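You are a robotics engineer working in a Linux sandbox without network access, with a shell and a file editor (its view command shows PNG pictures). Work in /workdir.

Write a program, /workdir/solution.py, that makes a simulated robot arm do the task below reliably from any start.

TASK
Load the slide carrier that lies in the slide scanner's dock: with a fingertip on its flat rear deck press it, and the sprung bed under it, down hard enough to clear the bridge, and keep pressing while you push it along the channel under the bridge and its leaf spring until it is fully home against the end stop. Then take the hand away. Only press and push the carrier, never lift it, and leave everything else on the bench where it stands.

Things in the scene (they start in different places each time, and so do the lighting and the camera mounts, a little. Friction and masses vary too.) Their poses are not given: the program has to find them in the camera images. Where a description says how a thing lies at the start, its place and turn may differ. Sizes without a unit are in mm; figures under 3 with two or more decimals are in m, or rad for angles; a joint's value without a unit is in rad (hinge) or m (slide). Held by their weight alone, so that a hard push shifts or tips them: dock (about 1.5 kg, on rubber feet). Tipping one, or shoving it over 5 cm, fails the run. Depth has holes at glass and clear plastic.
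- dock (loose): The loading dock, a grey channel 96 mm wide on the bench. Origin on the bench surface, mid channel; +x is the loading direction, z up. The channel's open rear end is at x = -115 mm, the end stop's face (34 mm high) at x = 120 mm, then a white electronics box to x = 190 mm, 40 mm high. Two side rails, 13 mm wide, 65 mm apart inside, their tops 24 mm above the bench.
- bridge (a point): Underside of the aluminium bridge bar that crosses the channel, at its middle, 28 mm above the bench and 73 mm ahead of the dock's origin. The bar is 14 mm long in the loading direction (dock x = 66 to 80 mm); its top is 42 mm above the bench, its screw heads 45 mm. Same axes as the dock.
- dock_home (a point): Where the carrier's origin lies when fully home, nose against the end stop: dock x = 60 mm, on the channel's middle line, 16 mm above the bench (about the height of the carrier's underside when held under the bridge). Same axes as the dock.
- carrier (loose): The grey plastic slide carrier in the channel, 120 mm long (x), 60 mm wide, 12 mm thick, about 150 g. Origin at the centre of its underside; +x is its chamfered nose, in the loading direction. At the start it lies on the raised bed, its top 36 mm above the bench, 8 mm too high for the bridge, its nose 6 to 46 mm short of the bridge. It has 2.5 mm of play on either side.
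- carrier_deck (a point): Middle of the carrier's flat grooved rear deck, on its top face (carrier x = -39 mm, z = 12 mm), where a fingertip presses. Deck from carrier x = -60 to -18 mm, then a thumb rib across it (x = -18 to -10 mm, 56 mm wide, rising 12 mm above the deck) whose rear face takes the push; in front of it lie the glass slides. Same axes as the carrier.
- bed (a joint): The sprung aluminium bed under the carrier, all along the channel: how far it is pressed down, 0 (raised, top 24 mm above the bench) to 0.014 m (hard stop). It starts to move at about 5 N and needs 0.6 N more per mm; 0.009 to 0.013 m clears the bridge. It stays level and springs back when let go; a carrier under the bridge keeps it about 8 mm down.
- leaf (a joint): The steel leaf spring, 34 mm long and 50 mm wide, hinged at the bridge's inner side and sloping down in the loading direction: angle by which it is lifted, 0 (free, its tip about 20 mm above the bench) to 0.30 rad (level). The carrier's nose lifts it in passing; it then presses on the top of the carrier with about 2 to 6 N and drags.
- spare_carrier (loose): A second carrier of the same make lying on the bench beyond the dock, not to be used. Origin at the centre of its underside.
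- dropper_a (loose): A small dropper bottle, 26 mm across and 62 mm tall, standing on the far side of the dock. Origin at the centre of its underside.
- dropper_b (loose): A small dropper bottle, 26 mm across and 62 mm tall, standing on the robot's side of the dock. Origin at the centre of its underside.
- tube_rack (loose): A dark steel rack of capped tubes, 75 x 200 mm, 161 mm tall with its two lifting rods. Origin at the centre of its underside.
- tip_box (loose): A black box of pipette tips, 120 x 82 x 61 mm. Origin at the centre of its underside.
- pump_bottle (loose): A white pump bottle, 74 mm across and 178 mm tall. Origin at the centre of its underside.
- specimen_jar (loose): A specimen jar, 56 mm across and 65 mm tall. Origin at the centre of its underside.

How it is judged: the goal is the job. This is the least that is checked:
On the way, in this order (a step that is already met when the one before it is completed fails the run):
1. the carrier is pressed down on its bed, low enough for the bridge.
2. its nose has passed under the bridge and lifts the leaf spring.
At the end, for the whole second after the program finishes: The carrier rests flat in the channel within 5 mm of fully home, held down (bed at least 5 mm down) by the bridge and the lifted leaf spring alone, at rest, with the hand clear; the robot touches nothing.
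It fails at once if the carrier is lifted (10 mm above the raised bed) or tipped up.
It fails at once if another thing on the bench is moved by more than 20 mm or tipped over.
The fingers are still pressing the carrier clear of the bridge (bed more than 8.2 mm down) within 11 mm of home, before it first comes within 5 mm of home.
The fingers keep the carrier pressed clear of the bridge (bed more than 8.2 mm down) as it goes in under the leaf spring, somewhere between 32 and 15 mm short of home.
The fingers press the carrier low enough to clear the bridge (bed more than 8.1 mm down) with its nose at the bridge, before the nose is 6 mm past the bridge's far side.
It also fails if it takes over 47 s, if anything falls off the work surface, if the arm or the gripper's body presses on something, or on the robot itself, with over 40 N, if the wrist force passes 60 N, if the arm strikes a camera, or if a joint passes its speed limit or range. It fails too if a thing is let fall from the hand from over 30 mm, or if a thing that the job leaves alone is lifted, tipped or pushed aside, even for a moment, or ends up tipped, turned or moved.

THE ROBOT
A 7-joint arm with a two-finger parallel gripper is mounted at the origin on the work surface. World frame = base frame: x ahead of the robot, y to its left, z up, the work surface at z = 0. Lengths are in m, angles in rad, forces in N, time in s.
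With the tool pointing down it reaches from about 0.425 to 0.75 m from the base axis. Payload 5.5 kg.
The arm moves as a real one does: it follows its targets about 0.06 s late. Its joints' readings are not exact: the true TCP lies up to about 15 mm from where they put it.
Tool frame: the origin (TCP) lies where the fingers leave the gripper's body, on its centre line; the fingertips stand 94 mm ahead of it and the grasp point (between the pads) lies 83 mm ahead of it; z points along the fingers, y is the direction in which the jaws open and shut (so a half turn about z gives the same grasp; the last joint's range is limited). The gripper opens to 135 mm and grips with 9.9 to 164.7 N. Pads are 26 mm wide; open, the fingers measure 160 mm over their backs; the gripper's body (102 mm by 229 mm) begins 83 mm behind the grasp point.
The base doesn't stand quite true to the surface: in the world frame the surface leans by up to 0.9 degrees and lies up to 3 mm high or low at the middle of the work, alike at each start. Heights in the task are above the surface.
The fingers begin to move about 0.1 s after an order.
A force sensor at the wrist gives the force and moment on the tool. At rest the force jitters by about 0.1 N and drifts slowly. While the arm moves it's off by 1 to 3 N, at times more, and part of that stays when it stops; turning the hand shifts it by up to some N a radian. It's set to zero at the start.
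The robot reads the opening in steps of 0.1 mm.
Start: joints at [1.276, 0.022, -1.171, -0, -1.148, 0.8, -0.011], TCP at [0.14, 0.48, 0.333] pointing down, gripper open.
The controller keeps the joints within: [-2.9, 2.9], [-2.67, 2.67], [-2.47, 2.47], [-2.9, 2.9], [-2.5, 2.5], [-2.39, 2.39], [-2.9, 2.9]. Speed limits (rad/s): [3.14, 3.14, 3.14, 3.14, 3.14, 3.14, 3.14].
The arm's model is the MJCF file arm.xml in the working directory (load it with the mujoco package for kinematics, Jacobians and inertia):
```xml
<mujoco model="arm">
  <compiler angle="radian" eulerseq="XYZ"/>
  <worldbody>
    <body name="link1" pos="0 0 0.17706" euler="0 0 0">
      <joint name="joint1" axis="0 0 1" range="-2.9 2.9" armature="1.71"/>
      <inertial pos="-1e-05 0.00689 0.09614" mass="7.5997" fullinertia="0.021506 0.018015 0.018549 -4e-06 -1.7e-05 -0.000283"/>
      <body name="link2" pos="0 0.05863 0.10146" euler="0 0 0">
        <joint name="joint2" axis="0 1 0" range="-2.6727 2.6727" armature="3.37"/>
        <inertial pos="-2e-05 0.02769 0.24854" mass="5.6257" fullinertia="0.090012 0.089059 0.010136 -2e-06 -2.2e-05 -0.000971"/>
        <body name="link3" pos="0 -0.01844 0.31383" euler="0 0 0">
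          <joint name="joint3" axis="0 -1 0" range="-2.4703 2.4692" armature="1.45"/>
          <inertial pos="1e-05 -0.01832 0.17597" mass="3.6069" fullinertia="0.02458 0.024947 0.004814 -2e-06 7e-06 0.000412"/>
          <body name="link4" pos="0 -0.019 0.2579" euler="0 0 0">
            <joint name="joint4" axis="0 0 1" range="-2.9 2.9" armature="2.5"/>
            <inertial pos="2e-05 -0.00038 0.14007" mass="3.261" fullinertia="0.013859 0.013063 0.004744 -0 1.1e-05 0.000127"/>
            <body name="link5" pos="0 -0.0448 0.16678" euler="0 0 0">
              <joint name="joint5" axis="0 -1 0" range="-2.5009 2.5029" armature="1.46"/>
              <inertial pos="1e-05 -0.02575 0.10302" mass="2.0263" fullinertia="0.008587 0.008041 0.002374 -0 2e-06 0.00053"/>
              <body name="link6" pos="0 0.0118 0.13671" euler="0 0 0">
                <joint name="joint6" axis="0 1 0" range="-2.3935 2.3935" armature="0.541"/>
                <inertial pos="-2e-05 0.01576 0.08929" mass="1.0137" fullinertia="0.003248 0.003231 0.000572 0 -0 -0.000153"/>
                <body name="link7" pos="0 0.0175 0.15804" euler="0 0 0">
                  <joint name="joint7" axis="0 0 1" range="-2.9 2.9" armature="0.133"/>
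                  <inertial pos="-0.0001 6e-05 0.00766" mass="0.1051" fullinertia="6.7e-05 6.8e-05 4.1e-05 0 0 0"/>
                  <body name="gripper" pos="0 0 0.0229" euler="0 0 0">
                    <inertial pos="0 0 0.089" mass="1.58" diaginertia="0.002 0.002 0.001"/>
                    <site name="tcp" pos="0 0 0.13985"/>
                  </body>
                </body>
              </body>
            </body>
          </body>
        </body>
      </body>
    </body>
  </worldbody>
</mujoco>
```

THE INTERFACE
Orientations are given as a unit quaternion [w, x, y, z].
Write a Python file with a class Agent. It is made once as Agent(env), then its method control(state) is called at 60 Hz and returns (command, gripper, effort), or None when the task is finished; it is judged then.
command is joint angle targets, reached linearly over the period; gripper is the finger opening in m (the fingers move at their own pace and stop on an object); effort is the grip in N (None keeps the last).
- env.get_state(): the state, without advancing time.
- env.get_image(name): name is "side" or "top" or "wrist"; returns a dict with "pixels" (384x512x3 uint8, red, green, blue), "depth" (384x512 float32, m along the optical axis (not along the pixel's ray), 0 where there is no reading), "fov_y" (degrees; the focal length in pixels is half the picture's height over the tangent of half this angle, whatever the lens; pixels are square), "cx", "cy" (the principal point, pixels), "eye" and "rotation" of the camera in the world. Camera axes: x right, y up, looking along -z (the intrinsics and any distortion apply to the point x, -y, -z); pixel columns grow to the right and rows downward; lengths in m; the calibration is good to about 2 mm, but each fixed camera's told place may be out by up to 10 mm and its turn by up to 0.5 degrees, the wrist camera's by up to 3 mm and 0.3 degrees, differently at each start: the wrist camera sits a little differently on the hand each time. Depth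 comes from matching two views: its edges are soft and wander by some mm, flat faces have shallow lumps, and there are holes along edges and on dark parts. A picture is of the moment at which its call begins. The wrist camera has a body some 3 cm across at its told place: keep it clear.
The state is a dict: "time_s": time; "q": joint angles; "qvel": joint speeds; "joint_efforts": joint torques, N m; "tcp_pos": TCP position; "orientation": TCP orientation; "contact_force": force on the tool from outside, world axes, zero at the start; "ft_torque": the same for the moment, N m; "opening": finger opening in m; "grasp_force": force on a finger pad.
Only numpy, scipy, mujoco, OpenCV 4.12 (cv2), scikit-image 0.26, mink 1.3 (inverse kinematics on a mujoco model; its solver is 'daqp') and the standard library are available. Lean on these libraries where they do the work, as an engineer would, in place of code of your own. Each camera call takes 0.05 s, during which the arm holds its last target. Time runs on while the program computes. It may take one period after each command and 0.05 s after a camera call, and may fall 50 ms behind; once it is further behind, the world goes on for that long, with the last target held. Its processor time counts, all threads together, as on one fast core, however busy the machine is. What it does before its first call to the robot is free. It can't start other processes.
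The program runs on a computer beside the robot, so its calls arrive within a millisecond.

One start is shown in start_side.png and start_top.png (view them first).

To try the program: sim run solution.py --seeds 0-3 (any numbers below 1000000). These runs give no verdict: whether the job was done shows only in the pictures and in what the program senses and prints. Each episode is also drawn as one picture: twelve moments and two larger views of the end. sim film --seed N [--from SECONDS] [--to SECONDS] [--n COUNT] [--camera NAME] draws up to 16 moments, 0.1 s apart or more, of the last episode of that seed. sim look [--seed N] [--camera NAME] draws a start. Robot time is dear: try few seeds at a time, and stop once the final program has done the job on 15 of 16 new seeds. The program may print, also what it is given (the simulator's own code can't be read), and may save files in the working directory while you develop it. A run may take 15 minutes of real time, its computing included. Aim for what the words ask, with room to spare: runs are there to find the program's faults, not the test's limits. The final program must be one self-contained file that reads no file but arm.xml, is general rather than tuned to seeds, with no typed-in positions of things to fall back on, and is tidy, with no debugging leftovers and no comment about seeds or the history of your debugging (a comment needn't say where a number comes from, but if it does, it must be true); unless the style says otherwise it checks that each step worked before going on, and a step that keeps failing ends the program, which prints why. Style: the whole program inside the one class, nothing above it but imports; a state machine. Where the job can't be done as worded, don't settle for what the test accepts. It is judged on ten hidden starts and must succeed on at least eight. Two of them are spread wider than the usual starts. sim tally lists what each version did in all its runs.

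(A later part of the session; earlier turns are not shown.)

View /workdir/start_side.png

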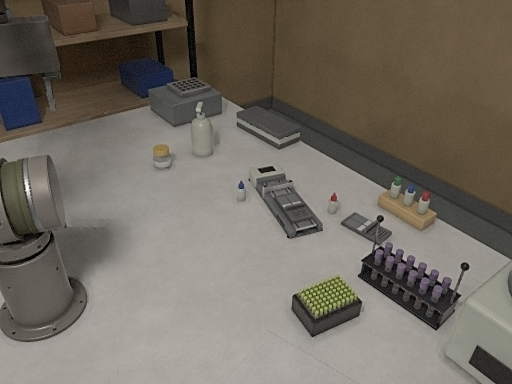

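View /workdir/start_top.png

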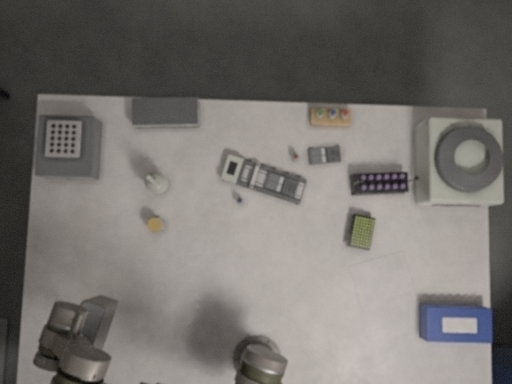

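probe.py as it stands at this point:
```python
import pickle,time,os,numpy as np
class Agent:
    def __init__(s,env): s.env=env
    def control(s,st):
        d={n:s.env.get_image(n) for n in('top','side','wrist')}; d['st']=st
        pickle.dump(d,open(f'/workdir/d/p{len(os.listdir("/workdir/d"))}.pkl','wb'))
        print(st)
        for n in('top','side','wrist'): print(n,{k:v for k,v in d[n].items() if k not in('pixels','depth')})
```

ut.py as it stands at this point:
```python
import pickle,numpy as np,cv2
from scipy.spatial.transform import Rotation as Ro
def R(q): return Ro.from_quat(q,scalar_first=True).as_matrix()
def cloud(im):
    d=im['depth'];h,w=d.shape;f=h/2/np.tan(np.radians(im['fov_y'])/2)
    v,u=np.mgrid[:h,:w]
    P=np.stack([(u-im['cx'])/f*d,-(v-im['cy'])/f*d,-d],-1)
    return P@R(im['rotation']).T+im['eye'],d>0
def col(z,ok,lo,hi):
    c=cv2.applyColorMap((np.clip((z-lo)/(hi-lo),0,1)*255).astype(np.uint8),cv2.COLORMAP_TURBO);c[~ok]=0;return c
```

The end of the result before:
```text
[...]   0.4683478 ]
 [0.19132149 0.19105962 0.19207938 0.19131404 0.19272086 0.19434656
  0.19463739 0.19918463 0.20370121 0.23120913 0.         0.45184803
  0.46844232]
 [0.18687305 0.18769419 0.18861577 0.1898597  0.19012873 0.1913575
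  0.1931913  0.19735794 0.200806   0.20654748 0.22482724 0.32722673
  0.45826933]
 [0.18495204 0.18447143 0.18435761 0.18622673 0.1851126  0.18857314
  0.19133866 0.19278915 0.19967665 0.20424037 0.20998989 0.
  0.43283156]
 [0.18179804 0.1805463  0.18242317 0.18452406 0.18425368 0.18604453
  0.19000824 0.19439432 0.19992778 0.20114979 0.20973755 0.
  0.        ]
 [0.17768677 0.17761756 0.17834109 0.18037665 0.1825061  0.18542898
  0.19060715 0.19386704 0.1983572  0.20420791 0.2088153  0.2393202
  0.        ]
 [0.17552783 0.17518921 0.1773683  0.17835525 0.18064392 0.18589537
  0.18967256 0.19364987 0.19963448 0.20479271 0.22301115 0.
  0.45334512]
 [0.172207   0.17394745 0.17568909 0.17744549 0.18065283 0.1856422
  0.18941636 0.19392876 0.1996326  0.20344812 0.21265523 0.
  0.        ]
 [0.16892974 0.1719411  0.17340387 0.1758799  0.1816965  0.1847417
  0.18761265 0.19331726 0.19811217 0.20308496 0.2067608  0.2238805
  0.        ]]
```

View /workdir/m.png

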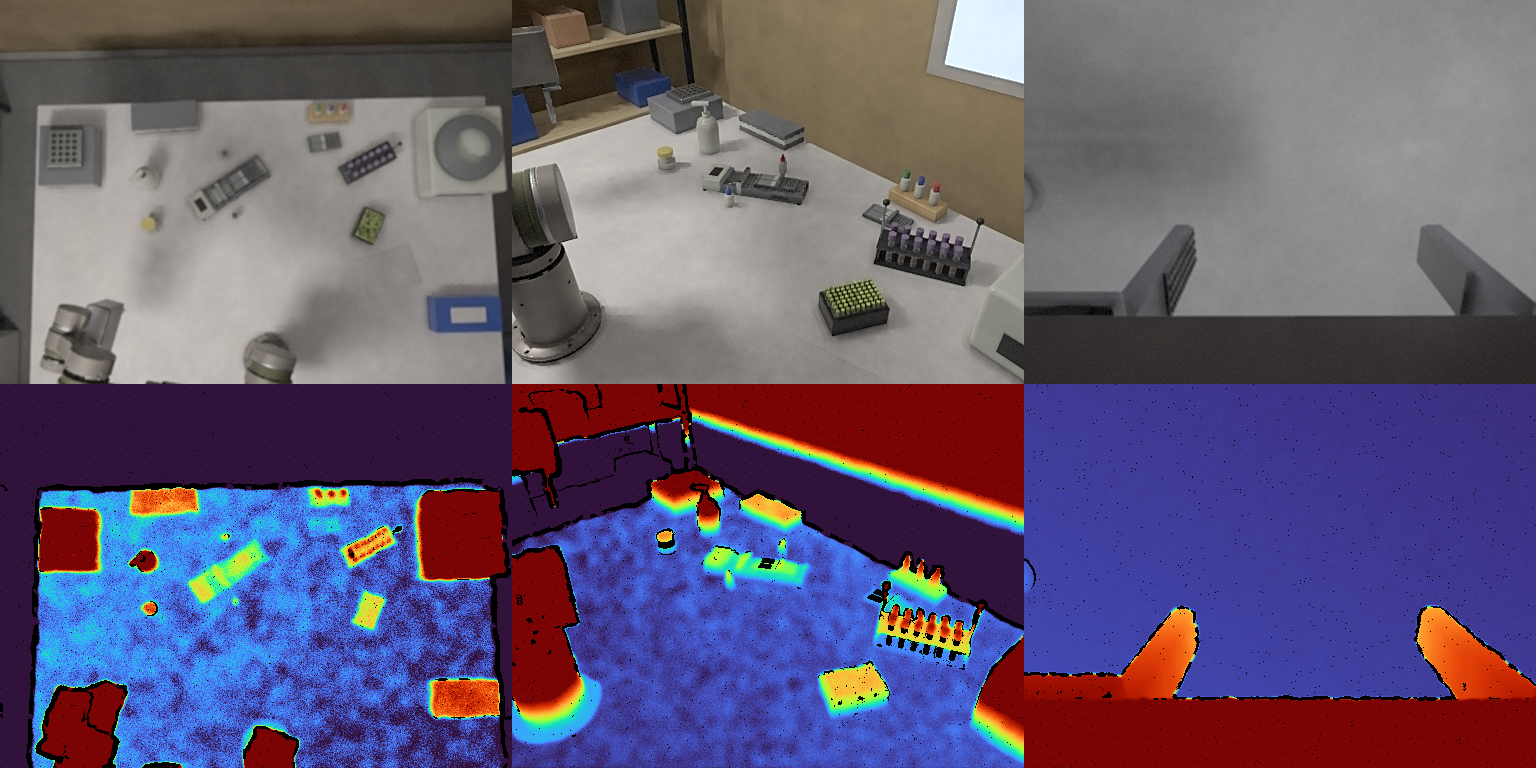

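```bash
cd /workdir; cat > probe.py <<'E'
import pickle,time,os,numpy as np,cv2,mujoco,mink
from scipy.spatial.transform import Rotation as Ro
def R(q): return Ro.from_quat(q,scalar_first=True).as_matrix()
def cloud(im):
    d=im['depth'];h,w=d.shape;f=h/2/np.tan(np.radians(im['fov_y'])/2)
    v,u=np.mgrid[:h,:w]
    P=np.stack([(u-im['cx'])/f*d,-(v-im['cy'])/f*d,-d],-1)
    return P@R(im['rotation']).T+im['eye'],d>0
def model(x,y):
    h=np.zeros_like(x);ay=abs(y)
    h[(x>-.115)&(x<.12)&(ay<.048)]=.024
    h[(x>-.08)&(x<.04)&(ay<.03)]=.036
    h[(x>.066)&(x<.08)&(ay<.048)]=.042
    h[(x>.12)&(x<.19)&(ay<.048)]=.04
    return h
def coarse(im):
    P,ok=cloud(im);P=P[ok];P=P[(P[:,0]>.2)&(P[:,0]<.95)&(abs(P[:,1])<.55)]
    A=np.c_[P[:,:2],np.ones(len(P))];c=np.zeros(3)
    for t in(.03,.015,.008,.008):
        m=abs(P[:,2]-A@c)<t;c=np.linalg.lstsq(A[m],P[m,2],rcond=None)[0]
    h=np.clip(P[:,2]-A@c,-.01,.07);r=.005
    ij=((P[:,:2]-[.2,-.55])/r).astype(int);S=np.zeros((151,221),np.float32);N=S.copy()
    np.add.at(S,tuple(ij.T),h);np.add.at(N,tuple(ij.T),1)
    H=cv2.GaussianBlur(S,(0,0),.8)/(cv2.GaussianBlur(N,(0,0),.8)+1e-6)
    X,Y=np.mgrid[-38:39,-38:39]*r;best=[]
    for a in np.radians(np.arange(0,360,4)):
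        x=X*np.cos(a)+Y*np.sin(a)+.0375;y=-X*np.sin(a)+Y*np.cos(a)
        T=cv2.GaussianBlur(model(x,y).astype(np.float32),(0,0),1.2);M=((abs(x-.0375)<.175)&(abs(y)<.07)).astype(np.float32)
        e=cv2.matchTemplate(H,T,cv2.TM_SQDIFF,mask=M)/M.sum();i=np.unravel_index(e.argmin(),e.shape)
        best.append((e[i]**.5,a,.2+(i[0]+38.5)*r-.0375*np.cos(a),-.55+(i[1]+38.5)*r-.0375*np.sin(a)))
    b=min(best);print(b,min(k for k in best if np.cos(k[1]-b[1])<0),c);return b
class Agent:
    def __init__(s,env):
        s.env=env;s.m=mujoco.MjModel.from_xml_path('arm.xml');s.c=mink.Configuration(s.m);s.g=None
    def ik(s,p,a,q):
        s.c.update(q);t=mink.FrameTask('tcp','site',1,1,lm_damping=1e-3);po=mink.PostureTask(s.m,1e-2);po.set_target(q)
        Rm=np.array([[np.cos(a),np.sin(a),0],[np.sin(a),-np.cos(a),0],[0,0,-1]])
        t.set_target(mink.SE3.from_rotation_and_translation(mink.SO3.from_matrix(Rm),np.array(p)+[0,0,.094]))
        for i in range(30): s.c.integrate_inplace(mink.solve_ik(s.c,[t],1,'daqp',damping=1e-4),1)
        return s.c.q.copy()
    def run(s):
        d={n:s.env.get_image(n) for n in('top','side')};t=time.process_time()
        e,a,x,y=coarse(d['top']);print(time.process_time()-t);d['co']=(x,y,a);q=s.st['q'];d['w']=[]
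        g=q.copy();g[0]=np.arctan2(y,x);g[6]=(g[0]+np.pi-a+np.pi)%(2*np.pi)-np.pi
        for dx,z,op,T in((0,.23,.135,2.5),(0,.13,.135,1),(-.02,.13,0,1.5),(-.05,.075,0,1),(0,.075,0,1)):
            g=s.ik([x+dx*np.cos(a),y+dx*np.sin(a),z],a,g);print(g.round(2))
            n=int(T*60)
            for i in range(n+30):
                u=min(1,(i+1)/n);yield q+(g-q)*u**3*(10-15*u+6*u*u),op,40
            q=g;w=s.env.get_image('wrist');w['st']=s.st;d['w'].append(w);print(s.st['contact_force'].round(2),(s.st['q']-q).round(4),s.st['opening'])
        d['side2']=s.env.get_image('side')
        pickle.dump(d,open(f'/workdir/d/c{len(os.listdir("/workdir/d"))}.pkl','wb'))
    def control(s,st):
        s.st=st
        if s.g is None:s.g=s.run()
        return next(s.g,None)
E
sim run probe.py --seeds 1-2; ls d pics
```

```text
seed 1: ran (11.41 s, 0.21 s of it while the program computed)
  peaks (forces smoothed over 0.04 s; joint_speed as a share of its limit): {'wrist_N': 1.87, 'joint_speed': 0.28}
  printed:
    (np.float32(0.0044140844), np.float64(2.1642082724729685), np.float64(0.633469733880153), np.float64(0.1164110910291859)) (np.float32(0.008341409), np.float64(5.305800926062762), np.float64(0.581530266119847), np.float64(0.18858890897081404)) [ 0.00754524  0.00903018 -0.00980236]
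    0.235934539
    [ 0.17  0.44 -0.76  0.   -0.93  1.01  1.15]
    [-1.2   1.14 -0.28] [ 0.0002  0.      0.      0.0001  0.     -0.      0.0001] 0.135044
    [ 0.17  0.42 -0.97  0.   -0.95  0.8   1.15]
    [-1.16  0.8   0.03] [0.0001 0.     0.0001 0.0001 0.0002 0.0001 0.0001] 0.135044
    [ 0.14  0.44 -0.95  0.   -0.93  0.82  1.12]
    [-1.4   0.8   0.09] [-0.      0.0001 -0.      0.      0.     -0.     -0.    ] 0.000424
    [ 0.1   0.49 -0.99 -0.   -0.9   0.75  1.08]
    [-1.16  0.6   0.32] [-0.0001  0.0001  0.0001  0.      0.0001 -0.     -0.0001] 0.000424
    [ 0.17  0.43 -1.07 -0.   -0.93  0.71  1.15]
    [-0.93  0.58 -0.01] [ 0.0003 -0.0001 -0.0001  0.0001  0.0002 -0.0001  0.    ] 0.000424
seed 2: ran (11.41 s, 0.21 s of it while the program computed)
  peaks (forces smoothed over 0.04 s; joint_speed as a share of its limit): {'wrist_N': 1.78, 'joint_speed': 0.47}
  printed:
    (np.float32(0.004520952), np.float64(1.0471975511965976), np.float64(0.59375), np.float64(-0.07997595264191643)) (np.float32(0.0080174245), np.float64(4.1887902047863905), np.float64(0.63625), np.float64(-0.010024047358083543)) [ 0.01420865  0.00115432 -0.00112021]
    0.232518899
    [-0.14  0.3  -0.91  0.   -1.01  0.92  1.95]
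    [-0.18  0.11 -0.08] [ 0.0003 -0.     -0.      0.0001 -0.0001 -0.0002  0.    ] 0.135044
    [-0.14  0.29 -1.12  0.   -1.    0.73  1.95]
    [0.04 0.35 0.03] [-0.0006  0.      0.0001  0.0001  0.0001  0.0001 -0.    ] 0.135044
    [-0.17  0.27 -1.15 -0.   -1.01  0.72  1.92]
    [-0.17  0.23 -0.08] [-0.     -0.      0.      0.0001  0.     -0.     -0.    ] 0.000424
    [-0.22  0.25 -1.27  0.   -1.    0.61  1.87]
    [-0.33  0.34  0.02] [-0.0001 -0.0001 -0.0002  0.0001 -0.     -0.0002 -0.    ] 0.000424
    [-0.14  0.3  -1.22  0.   -0.98  0.64  1.95]
    [-0.52 -0.01  0.07] [ 0.0002  0.     -0.      0.0001  0.     -0.     -0.    ] 0.000424
seed 1 drawn, picture: /workdir/pics/film_4_1.png
seed 2 drawn, picture: /workdir/pics/film_4_2.png
2 run
d:
c2.pkl
c3.pkl
p0.pkl
p1.pkl

pics:
film_4_1.png
film_4_2.png
look_1.png
look_2.png
look_3.png
look_4.png
look_5.png
look_6.png
look_7.png
```

```bash
cd /workdir; python -c "
from ut import *
o=[]
for f in ('c2','c3'):
  d=pickle.load(open(f'd/{f}.pkl','rb'));r=[]
  for w in [d['w'][i] for i in (1,2,3,4)]:
    P,ok=cloud(w);r.append(np.vstack([w['pixels'][...,::-1],col(P[...,2],ok,-.01,.06)]))
  o.append(np.hstack(r))
cv2.imwrite('m.png',np.vstack(o))
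"
```

View /workdir/m.png

View /workdir/pics/film_4_1.png

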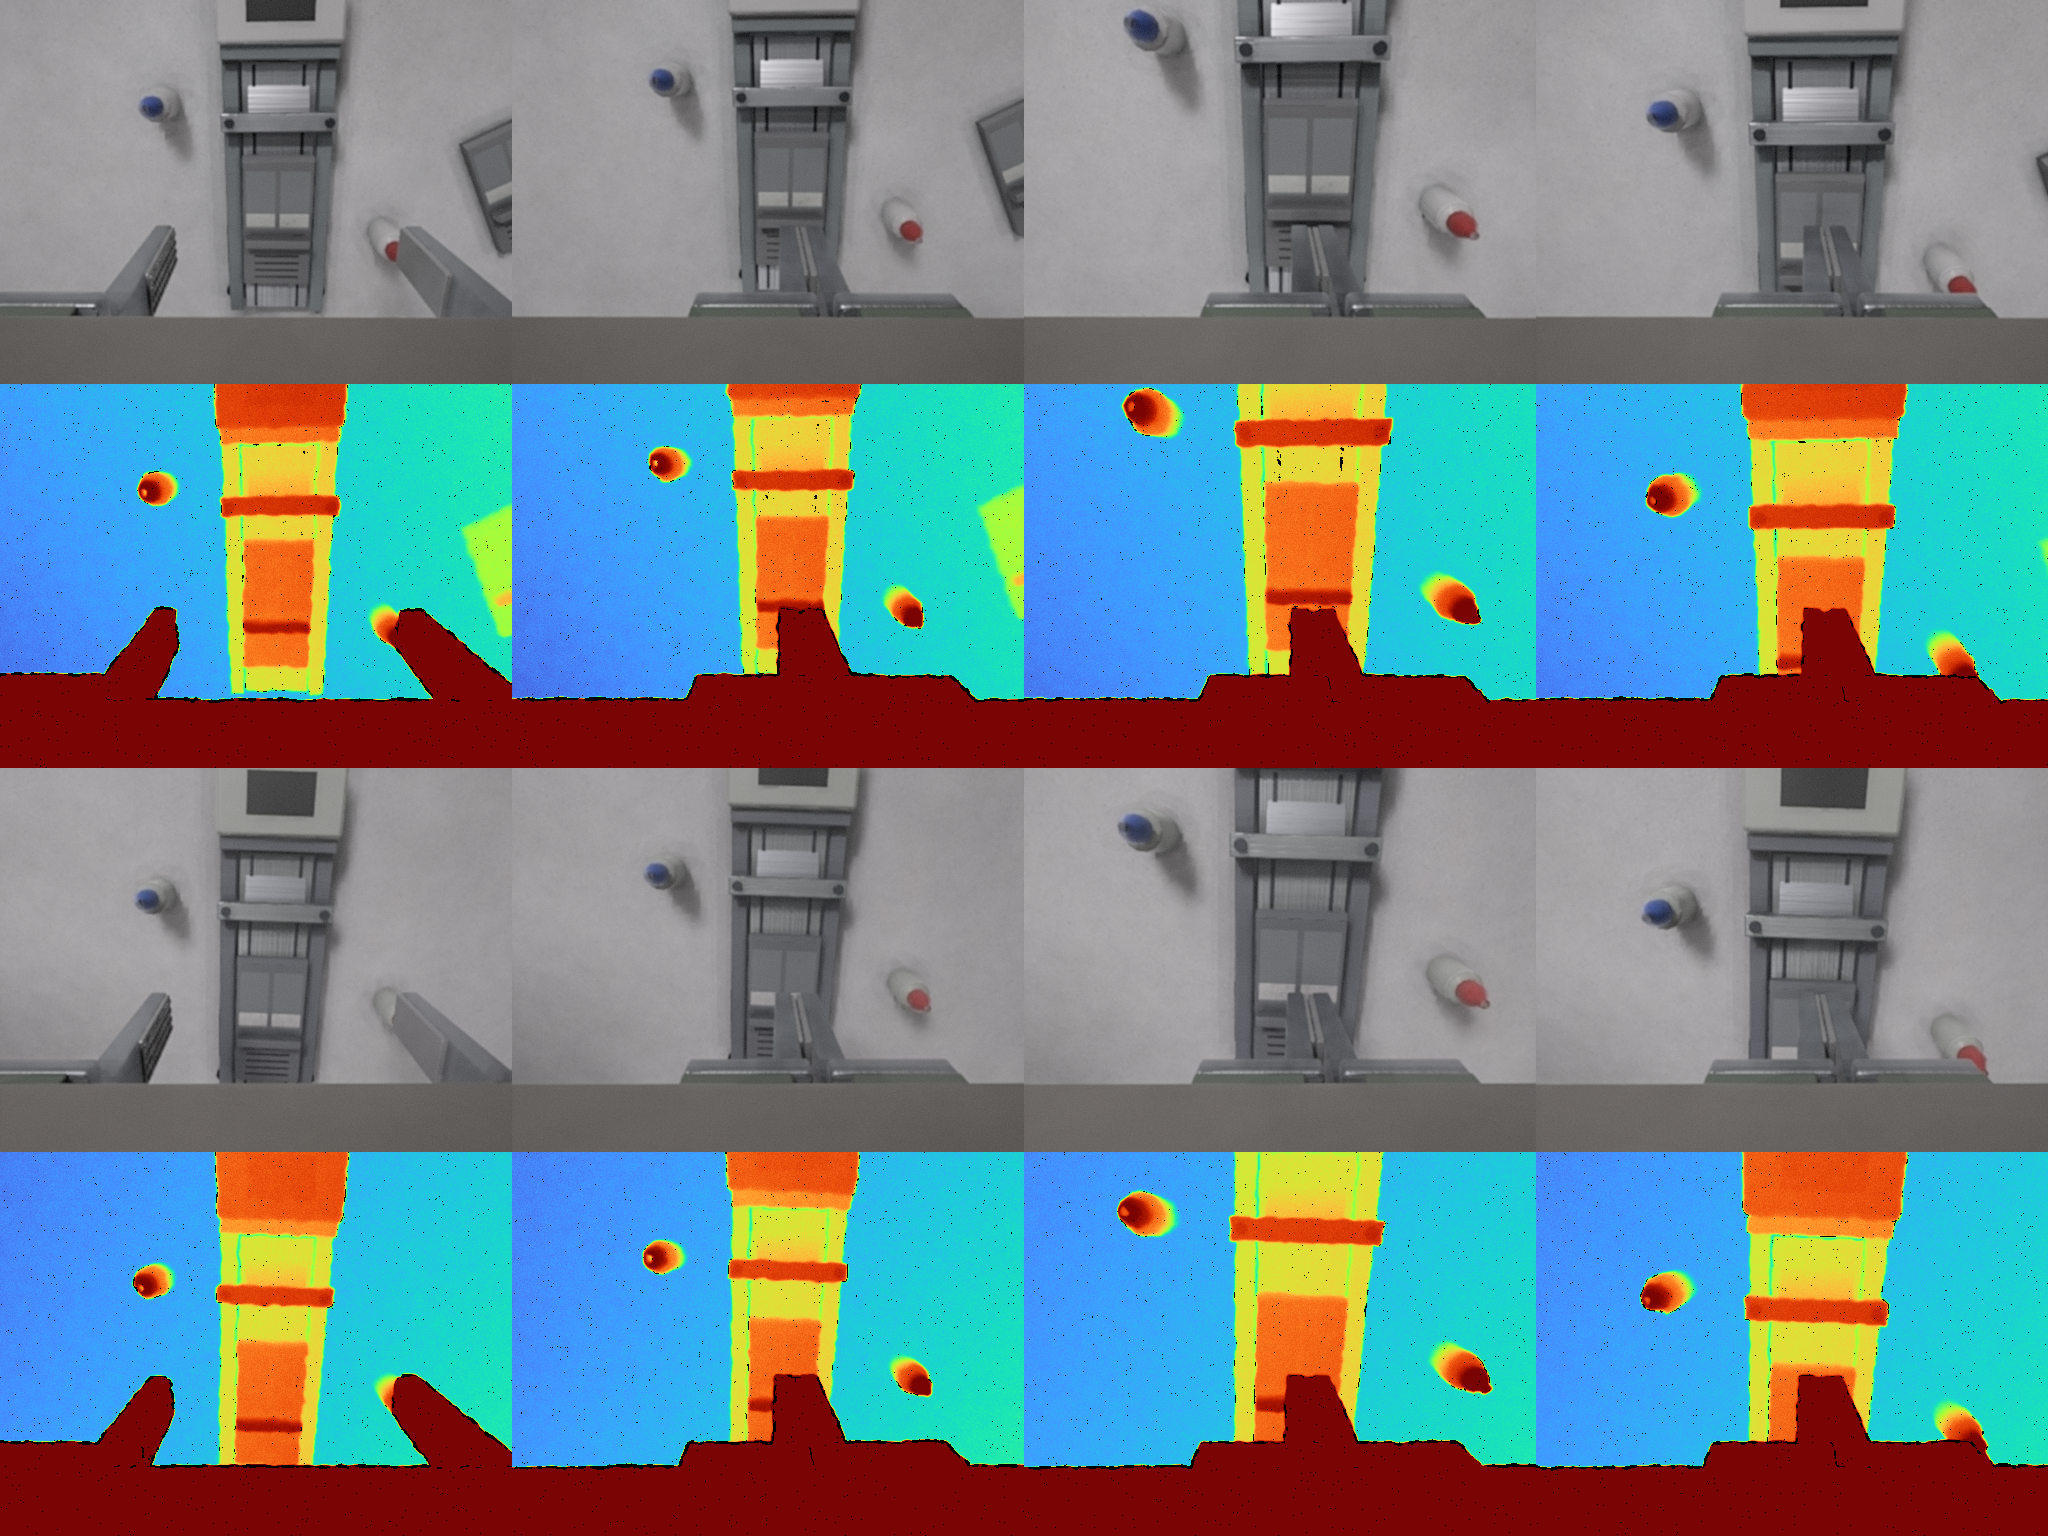

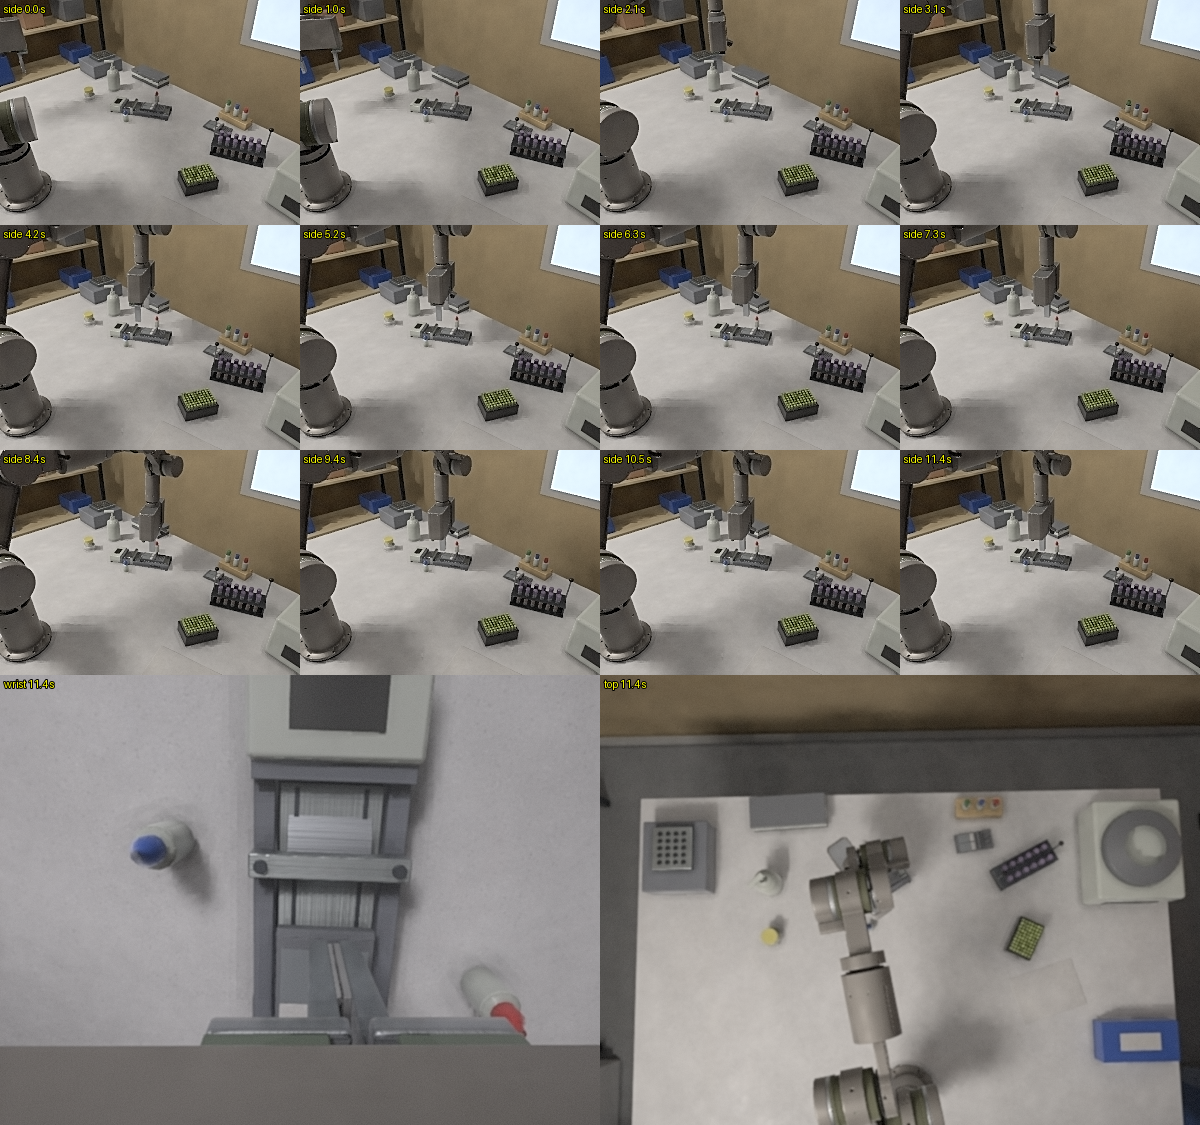

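```bash
cd /workdir; cat > an.py <<'E'
from ut import *
from scipy.optimize import least_squares
from scipy.special import ndtr
np.set_printoptions(precision=2,suppress=True,linewidth=200)
def plane(P):
    A=np.c_[P[:,:2],np.ones(len(P))];c=np.array([0,0,np.median(P[:,2])])
    for t in(.02,.01,.005,.003,.002):
        m=abs(P[:,2]-A@c)<t;c=np.linalg.lstsq(A[m],P[m,2],rcond=None)[0]
    return c,np.std((P[:,2]-A@c)[m])
def model(x,y,cx,cy,s=.0012):
    b=lambda v,lo,hi:ndtr((v-lo)/s)-ndtr((v-hi)/s)
    h=.024*b(x,-.115,.12)*b(y,-.047,.047)+.034*b(x,.12,.13)*b(y,-.048,.048)+.04*b(x,.13,.19)*b(y,-.048,.048)
    h+=.018*b(x,.066,.08)*b(y,-.048,.048)+.012*b(x-cx,-.06,.06)*b(y-cy,-.03,.03)+.012*b(x-cx,-.018,-.01)*b(y-cy,-.028,.028)
    return h
o=[]
for f in('c2','c3'):
  d=pickle.load(open(f'd/{f}.pkl','rb'));x0,y0,a0=d['co'];row=[]
  for w in d['w']:
    P,ok=cloud(w);st=w['st'];Rt=R(st['orientation']);T=(P-st['tcp_pos'])@Rt
    F=T[ok&(T[...,2]<.1)&(T[...,2]>.06)]
    P=P[ok&(T[...,2]>.105)];c,sd=plane(P[P[:,2]<.03]);n=np.array([-c[0],-c[1],1]);n/=np.linalg.norm(n)
    ex=np.array([np.cos(a0),np.sin(a0),0]);ex-=n*(n@ex);ex/=np.linalg.norm(ex);B=np.c_[ex,np.cross(n,ex),n];O=np.array([x0,y0,c@[x0,y0,1]])
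    L=(P-O)@B;L=L[(abs(L[:,1])<.065)&(L[:,0]>-.13)&(L[:,0]<.2)]
    def loc(p): 
        u=L[:,0]-p[0];v=L[:,1]-p[1];return u*np.cos(p[2])+v*np.sin(p[2]),-u*np.sin(p[2])+v*np.cos(p[2])
    p=np.array([0,0,0,-.02,0])
    for s in(.006,.003,.0012):
        r=least_squares(lambda p:(model(*loc(p),p[3],p[4],s)-L[:,2])[::3],p,loss='soft_l1',f_scale=.002);p=r.x
    print('tilt deg',np.degrees(c[:2]),'sd',round(sd*1e3,2),'O',(O+B@[p[0],p[1],0])*1e3,'yaw',np.degrees(a0+p[2]).round(2),'car',p[3:]*1e3,'med',np.median(abs(r.fun))*1e3)
    x,y=loc(p);im=np.zeros((280,660,3),np.uint8)
    cc=col(L[:,2][None],np.ones((1,len(L)),bool),0,.05)[0]
    for k in range(len(L)): cv2.circle(im,(int((x[k]+.13)*2000),int((y[k]+.07)*2000)),1,cc[k].tolist(),-1)
    row.append(im)
    if w is d['w'][1] or w is d['w'][3]:
        m=abs(y)<.02;print(' x:',[(k,round(float(np.median(L[m&(abs(x-k/1e3)<.001),2]))*1e3,1)) for k in range(-120,150,2) if (m&(abs(x-k/1e3)<.001)).sum()>3])
        m=(x>.09)&(x<.11);print(' y:',[(k,round(float(np.median(L[m&(abs(y-k/1e3)<.001),2]))*1e3,1)) for k in range(-54,55,2) if (m&(abs(y-k/1e3)<.001)).sum()>3])
    if w is d['w'][3]:
        for z in range(60,100,3):
            G=F[abs(F[:,2]-z/1e3)<.0015]
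            if len(G)>3:print('  z',z,len(G),'x',np.percentile(G[:,0],[10,50,90])*1e3,'y',np.percentile(G[:,1],[2,50,98])*1e3)
  o.append(np.vstack(row))
cv2.imwrite('m.png',np.hstack(o))
E
python an.py; python -c "
from ut import *
cv2.imwrite('f.png',np.hstack([cv2.resize(pickle.load(open(f'd/{f}.pkl','rb'))['w'][3]['pixels'][170:320,220:360,::-1],None,fx=5,fy=5,interpolation=cv2.INTER_CUBIC)*2 for f in('c2','c3')]))"
```

View /workdir/m.png

View /workdir/f.png

```text
tilt deg [ 1.54 -0.12] sd 0.8 O [591.48 -90.62   8.65] yaw 60.61 car [-16.26   0.31] med 0.8197222852664652
tilt deg [ 1.54 -0.13] sd 0.73 O [591.64 -90.79   8.25] yaw 60.72 car [-16.25   0.83] med 0.6981247953211026
 x: [(-120, 10.5), (-118, 12.5), (-116, 15.8), (-114, 17.6), (-112, 19.6), (-110, 22.6), (-108, 23.4), (-106, 24.3), (-104, 24.2), (-102, 24.3), (-100, 24.3), (-98, 24.4), (-96, 24.2), (-94, 24.2), (-92, 24.5), (-90, 24.4), (-88, 24.4), (-86, 24.3), (-84, 24.9), (-82, 26.3), (-80, 28.2), (-78, 30.7), (-76, 32.6), (-74, 34.5), (-72, 35.5), (-70, 36.2), (-68, 36.4), (-66, 36.3), (-64, 36.4), (-62, 36.4), (-60, 36.3), (-58, 36.4), (-56, 36.5), (-54, 36.5), (-52, 36.4), (-50, 36.2), (-48, 36.5), (-46, 36.5), (-44, 36.4), (-42, 36.6), (-40, 38.0), (-38, 40.3), (-36, 42.8), (-34, 45.6), (-32, 47.5), (-30, 48.1), (-28, 48.0), (-26, 42.7), (-24, 36.3), (-22, 36.1), (-20, 36.2), (-18, 36.4), (-16, 36.7), (-14, 36.7), (-12, 36.8), (-10, 36.7), (-8, 36.9), (-6, 36.9), (-4, 36.7), (-2, 36.5), (0, 36.6), (2, 36.6), (4, 36.8), (6, 36.8), (8, 36.6), (10, 36.6), (12, 36.7), (14, 36.6), (16, 36.4), (18, 36.6), (20, 36.6), (22, 36.5), (24, 36.3), (26, 36.4), (28, 36.6), (30, 36.3), (32, 36.5), (34, 36.6), (36, 36.3), (38, 36.3), (40, 35.9), (42, 34.5), (44, 28.6), (46, 24.4), (48, 24.4), (50, 24.4), (52, 24.1), (54, 24.3), (56, 24.3), (58, 24.3), (60, 24.4), (62, 25.4), (64, 30.4), (66, 37.9), (68, 41.8), (70, 42.3), (72, 42.1), (74, 42.1), (76, 42.1), (78, 42.1), (80, 37.7), (82, 30.0), (84, 28.9), (86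, 28.4), (88, 28.0), (90, 27.4), (92, 26.7), (94, 26.3), (96, 25.4), (98, 25.0), (100, 24.5), (102, 24.4), (104, 24.4), (106, 24.3), (108, 24.3), (110, 24.3), (112, 24.5), (114, 24.4), (116, 24.2), (118, 19.3), (120, 30.4), (122, 34.3), (124, 34.3), (126, 33.9), (128, 34.3), (130, 36.3), (132, 39.3), (134, 40.2), (136, 40.1), (138, 40.2), (140, 40.1), (142, 40.0), (144, 40.5), (146, 40.9), (148, 41.1)]
 y: [(-54, 0.1), (-52, 0.1), (-50, 2.8), (-48, 8.2), (-46, 16.1), (-44, 22.9), (-42, 24.1), (-40, 24.3), (-38, 24.2), (-36, 24.4), (-34, 24.0), (-32, 19.7), (-30, 18.4), (-28, 22.9), (-26, 24.2), (-24, 24.5), (-22, 24.4), (-20, 24.9), (-18, 25.0), (-16, 24.6), (-14, 24.6), (-12, 25.0), (-10, 25.0), (-8, 24.9), (-6, 25.1), (-4, 24.9), (-2, 25.0), (0, 24.7), (2, 24.8), (4, 24.9), (6, 25.0), (8, 24.9), (10, 25.1), (12, 24.6), (14, 25.2), (16, 24.9), (18, 24.8), (20, 25.0), (22, 25.0), (24, 24.9), (26, 24.5), (28, 23.7), (30, 16.0), (32, 14.1), (34, 23.8), (36, 24.2), (38, 24.1), (40, 24.2), (42, 24.3), (44, 22.8), (46, 14.4), (48, 4.5), (50, 0.9), (52, 0.2), (54, 0.3)]
tilt deg [ 1.53 -0.14] sd 0.73 O [591.34 -90.96   8.27] yaw 60.48 car [-15.96   0.01] med 0.7504517609949711
tilt deg [ 1.53 -0.18] sd 0.68 O [591.52 -91.19   8.05] yaw 60.37 car [-16.2    0.09] med 0.7026974248592255
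 x: [(-102, 24.8), (-100, 24.5), (-98, 24.8), (-96, 24.4), (-94, 24.7), (-92, 24.3), (-90, 24.5), (-88, 24.7), (-86, 24.8), (-84, 25.2), (-82, 27.0), (-78, 31.6), (-76, 34.2), (-74, 36.0), (-72, 36.3), (-70, 36.6), (-68, 36.9), (-66, 36.5), (-64, 36.5), (-62, 36.7), (-60, 36.8), (-58, 36.5), (-56, 36.1), (-54, 36.6), (-52, 36.2), (-50, 36.8), (-48, 36.8), (-46, 36.8), (-44, 36.5), (-42, 36.6), (-40, 37.4), (-38, 39.9), (-36, 42.3), (-34, 45.4), (-32, 47.9), (-30, 48.2), (-28, 48.2), (-26, 43.0), (-24, 36.2), (-22, 36.2), (-20, 36.3), (-18, 36.5), (-16, 36.5), (-14, 36.7), (-12, 36.8), (-10, 36.8), (-8, 36.7), (-6, 36.6), (-4, 36.5), (-2, 36.6), (0, 36.6), (2, 36.7), (4, 36.6), (6, 36.7), (8, 36.6), (10, 36.6), (12, 36.7), (14, 36.5), (16, 36.6), (18, 36.7), (20, 36.7), (22, 36.6), (24, 36.6), (26, 36.7), (28, 36.5), (30, 36.4), (32, 36.4), (34, 36.5), (36, 36.3), (38, 36.2), (40, 35.8), (42, 34.1), (44, 28.2), (46, 24.5), (48, 24.4), (50, 24.4), (52, 24.2), (54, 24.3), (56, 24.1), (58, 24.2), (60, 24.3), (62, 24.3), (64, 24.6), (66, 37.5), (68, 42.1), (70, 42.2), (72, 42.2), (74, 42.2), (76, 42.2), (78, 42.0), (80, 36.6), (82, 29.8), (84, 28.9), (86, 28.2), (88, 27.7), (90, 27.2), (92, 26.6), (94, 26.0), (96, 25.4), (98, 24.7), (100, 24.4), (102, 23.5)]
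 y: [(-54, 0.2), (-52, 0.5), (-50, 3.9), (-48, 10.1), (-46, 18.9), (-44, 23.3), (-42, 24.3), (-40, 24.4), (-38, 24.4), (-36, 24.3), (-34, 24.2), (-32, 21.1), (-30, 18.0), (-28, 23.7), (-26, 24.3), (-24, 25.1), (-22, 25.7), (-20, 25.5), (-18, 25.7), (-16, 25.6), (-14, 25.7), (-12, 25.6), (-10, 25.3), (-8, 25.5), (-6, 25.7), (-4, 25.5), (-2, 25.5), (0, 25.2), (2, 25.2), (4, 25.3), (6, 25.7), (8, 25.6), (10, 25.5), (12, 25.4), (14, 25.4), (16, 25.4), (18, 25.5), (20, 25.2), (22, 25.4), (24, 25.4), (26, 24.7), (28, 23.9), (30, 18.8), (32, 12.4), (34, 23.7), (36, 24.0), (38, 24.2), (40, 24.2), (42, 24.4), (44, 24.0), (46, 19.8), (48, 9.3), (50, 1.8), (52, 0.1), (54, 0.0)]
  z 60 70 x [ 9.54 10.7  11.1 ] y [-10.07   1.86  14.84]
  z 63 146 x [ 9.27 10.65 11.22] y [-10.43   2.32  16.99]
  z 66 135 x [ 9.32 10.63 11.24] y [-10.84   1.25  15.46]
  z 69 126 x [ 9.04 10.61 11.4 ] y [-10.76   2.43  22.79]
  z 72 111 x [ 9.31 10.62 11.24] y [-11.16   1.36  15.5 ]
  z 75 112 x [ 8.33 10.57 11.28] y [-11.29   1.92  16.81]
  z 78 110 x [ 9.15 10.68 11.39] y [-10.29   2.32  14.95]
  z 81 101 x [ 8.79 10.82 11.43] y [-10.67   1.25  16.24]
  z 84 103 x [ 8.66 10.74 11.38] y [-9.63  2.63 21.72]
  z 87 74 x [ 4.68 10.63 11.32] y [-10.24   3.17  23.65]
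  z 90 47 x [ 0.16  9.72 10.81] y [-128.67    3.67   24.18]
  z 93 31 x [-1.07  8.23  9.88] y [-9.8   3.94 69.59]
  z 96 30 x [-0.37  8.18  8.81] y [-10.59   3.22  25.96]
  z 99 44 x [-39.87   2.55   5.41] y [-74.43 100.29 107.79]
tilt deg [ 1.53 -0.12] sd 0.69 O [591.26 -90.52   7.97] yaw 60.46 car [-16.2    0.12] med 0.6903914985357825
tilt deg [1.4  0.09] sd 0.81 O [646.34  91.66   7.69] yaw 122.23 car [-29.41  -0.39] med 0.863987479145012
tilt deg [1.4  0.09] sd 0.73 O [646.97  91.1    8.05] yaw 122.12 car [-28.1   -0.29] med 0.8132266282637867
 x: [(-90, 33.0), (-88, 34.6), (-86, 36.2), (-84, 36.4), (-82, 36.6), (-80, 36.7), (-78, 36.6), (-76, 36.7), (-74, 36.8), (-72, 36.8), (-70, 36.8), (-68, 37.0), (-66, 36.9), (-64, 36.7), (-62, 36.5), (-60, 36.6), (-58, 36.7), (-56, 36.6), (-54, 37.1), (-52, 39.2), (-50, 41.1), (-48, 43.7), (-46, 46.5), (-44, 47.8), (-42, 48.4), (-40, 48.3), (-38, 44.2), (-36, 37.6), (-34, 36.6), (-32, 36.6), (-30, 37.0), (-28, 37.2), (-26, 37.1), (-24, 37.0), (-22, 37.2), (-20, 37.0), (-18, 37.0), (-16, 36.9), (-14, 36.6), (-12, 36.8), (-10, 36.9), (-8, 36.8), (-6, 37.1), (-4, 37.0), (-2, 36.9), (0, 36.9), (2, 37.0), (4, 36.7), (6, 36.7), (8, 36.8), (10, 36.8), (12, 36.8), (14, 37.0), (16, 36.8), (18, 36.9), (20, 36.6), (22, 36.3), (24, 36.6), (26, 36.6), (28, 36.0), (30, 34.4), (32, 28.5), (34, 24.6), (36, 24.6), (38, 24.4), (40, 24.3), (42, 24.5), (44, 24.4), (46, 24.4), (48, 24.4), (50, 24.3), (52, 24.4), (54, 24.5), (56, 24.7), (58, 24.4), (60, 24.8), (62, 27.7), (64, 34.3), (66, 40.2), (68, 42.6), (70, 42.6), (72, 42.5), (74, 42.4), (76, 42.5), (78, 42.2), (80, 35.6), (82, 29.7), (84, 29.0), (86, 28.6), (88, 27.9), (90, 27.3), (92, 26.7), (94, 26.2), (96, 25.7), (98, 25.0), (100, 24.5), (102, 24.4), (104, 24.5), (106, 24.5), (108, 24.6), (110, 24.6), (112, 24.7), (114, 24.6), (116, 24.2), (118, 16.7), (120, 24.9), (122, 34.2), (124, 34.4), (126, 34.4), (128, 34.5), (130, 36.0), (132, 39.3), (134, 40.2), (136, 40.4), (138, 40.4), (140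, 40.4), (142, 40.3), (144, 40.6), (146, 41.4), (148, 41.2)]
 y: [(-54, 0.1), (-52, 0.3), (-50, 3.4), (-48, 10.9), (-46, 17.9), (-44, 23.3), (-42, 24.4), (-40, 24.2), (-38, 24.2), (-36, 24.5), (-34, 24.4), (-32, 18.7), (-30, 19.6), (-28, 23.9), (-26, 24.6), (-24, 24.8), (-22, 25.1), (-20, 24.9), (-18, 24.8), (-16, 25.1), (-14, 25.2), (-12, 25.0), (-10, 25.2), (-8, 24.9), (-6, 25.1), (-4, 24.7), (-2, 25.0), (0, 25.2), (2, 25.0), (4, 25.4), (6, 24.9), (8, 25.2), (10, 24.9), (12, 25.0), (14, 24.9), (16, 25.0), (18, 25.2), (20, 25.2), (22, 25.3), (24, 25.0), (26, 24.4), (28, 23.9), (30, 18.4), (32, 12.7), (34, 22.6), (36, 24.3), (38, 24.2), (40, 24.3), (42, 24.2), (44, 23.0), (46, 17.2), (48, 7.0), (50, 0.6), (52, -0.3), (54, 0.1)]
tilt deg [1.4  0.07] sd 0.72 O [646.76  90.93   8.  ] yaw 122.14 car [-28.    -0.65] med 0.7912916083505261
tilt deg [1.41 0.04] sd 0.68 O [646.71  91.25   8.05] yaw 122.07 car [ 6.16 -0.51] med 0.9545265454160692
 x: [(-76, 37.0), (-74, 37.0), (-72, 36.9), (-70, 37.0), (-68, 36.9), (-66, 36.9), (-64, 36.8), (-62, 36.5), (-60, 36.8), (-58, 36.8), (-56, 36.6), (-54, 37.4), (-52, 39.7), (-50, 43.0), (-48, 45.2), (-46, 48.0), (-44, 48.6), (-42, 48.8), (-40, 48.2), (-38, 42.0), (-36, 36.7), (-34, 37.0), (-32, 36.8), (-30, 37.0), (-28, 37.1), (-26, 37.1), (-24, 36.9), (-22, 37.1), (-20, 37.1), (-18, 37.0), (-16, 36.9), (-14, 36.9), (-12, 36.8), (-10, 36.8), (-8, 36.9), (-6, 36.8), (-4, 36.9), (-2, 36.9), (0, 36.9), (2, 36.9), (4, 36.8), (6, 36.8), (8, 36.9), (10, 36.7), (12, 36.9), (14, 36.8), (16, 36.8), (18, 36.8), (20, 36.5), (22, 36.5), (24, 36.5), (26, 36.4), (28, 36.0), (30, 34.0), (32, 27.2), (34, 24.5), (36, 24.6), (38, 24.5), (40, 24.5), (42, 24.7), (44, 24.5), (46, 24.6), (48, 24.5), (50, 24.4), (52, 24.5), (54, 24.5), (56, 24.6), (58, 24.5), (60, 24.6), (62, 24.6), (64, 27.4), (66, 41.2), (68, 42.6), (70, 42.6), (72, 42.5), (74, 42.5), (76, 42.5), (78, 42.1), (80, 33.6), (82, 29.7), (84, 29.0), (86, 28.5), (88, 27.9), (90, 27.3), (92, 26.8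), (94, 26.1), (96, 25.7), (98, 25.1), (100, 24.7), (102, 24.4), (104, 24.5), (106, 24.5), (108, 24.5), (110, 24.6), (112, 24.5), (114, 24.6), (116, 24.4), (118, 22.5), (120, 20.0)]
 y: [(-54, 0.1), (-52, 1.4), (-50, 6.6), (-48, 11.8), (-46, 19.6), (-44, 24.0), (-42, 24.6), (-40, 24.6), (-38, 24.7), (-36, 24.6), (-34, 24.2), (-32, 18.9), (-30, 21.0), (-28, 24.2), (-26, 24.4), (-24, 24.7), (-22, 25.1), (-20, 25.2), (-18, 25.1), (-16, 25.0), (-14, 24.7), (-12, 24.9), (-10, 25.0), (-8, 25.2), (-6, 24.9), (-4, 24.9), (-2, 25.1), (0, 25.1), (2, 24.9), (4, 24.9), (6, 24.9), (8, 24.9), (10, 25.2), (12, 25.3), (14, 25.1), (16, 25.2), (18, 25.2), (20, 25.4), (22, 25.0), (24, 25.0), (26, 24.5), (28, 24.3), (30, 21.9), (32, 13.0), (34, 22.6), (36, 24.4), (38, 24.4), (40, 24.3), (42, 24.3), (44, 24.0), (46, 18.3), (48, 9.0), (50, 1.0), (52, 0.1), (54, 0.1)]
  z 60 77 x [ 6.31 11.19 11.8 ] y [-22.76   1.28  17.16]
  z 63 137 x [ 7.41 11.04 11.66] y [-14.1   -0.95  29.17]
  z 66 134 x [ 9.06 11.13 11.78] y [-13.88   0.1   16.09]
  z 69 127 x [ 8.47 11.11 11.63] y [-24.13  -1.02  57.32]
  z 72 122 x [ 9.46 11.13 11.79] y [-12.82  -0.24  12.59]
  z 75 122 x [ 9.21 11.15 11.95] y [-13.04   0.5   42.09]
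  z 78 111 x [ 4.99 11.27 11.94] y [-13.65  -0.8   20.68]
  z 81 107 x [ 8.4  11.21 11.77] y [-14.6   -0.14  16.54]
  z 84 106 x [ 7.38 11.18 11.73] y [-14.57  -1.    16.2 ]
  z 87 91 x [ 7.85 11.33 11.83] y [-18.14  -0.76  14.52]
  z 90 62 x [-14.82  10.85  11.53] y [-19.26  -4.28  43.06]
  z 93 44 x [-32.85   9.14  10.74] y [-26.02   6.06 107.91]
  z 96 41 x [-10.7    7.6    9.61] y [-16.59  -4.82 110.56]
  z 99 77 x [-37.28   2.97   6.14] y [-44.23 106.99 113.61]
tilt deg [1.4  0.09] sd 0.69 O [646.97  91.44   8.21] yaw 122.2 car [ 6.44 -0.55] med 0.8960816917663583
```

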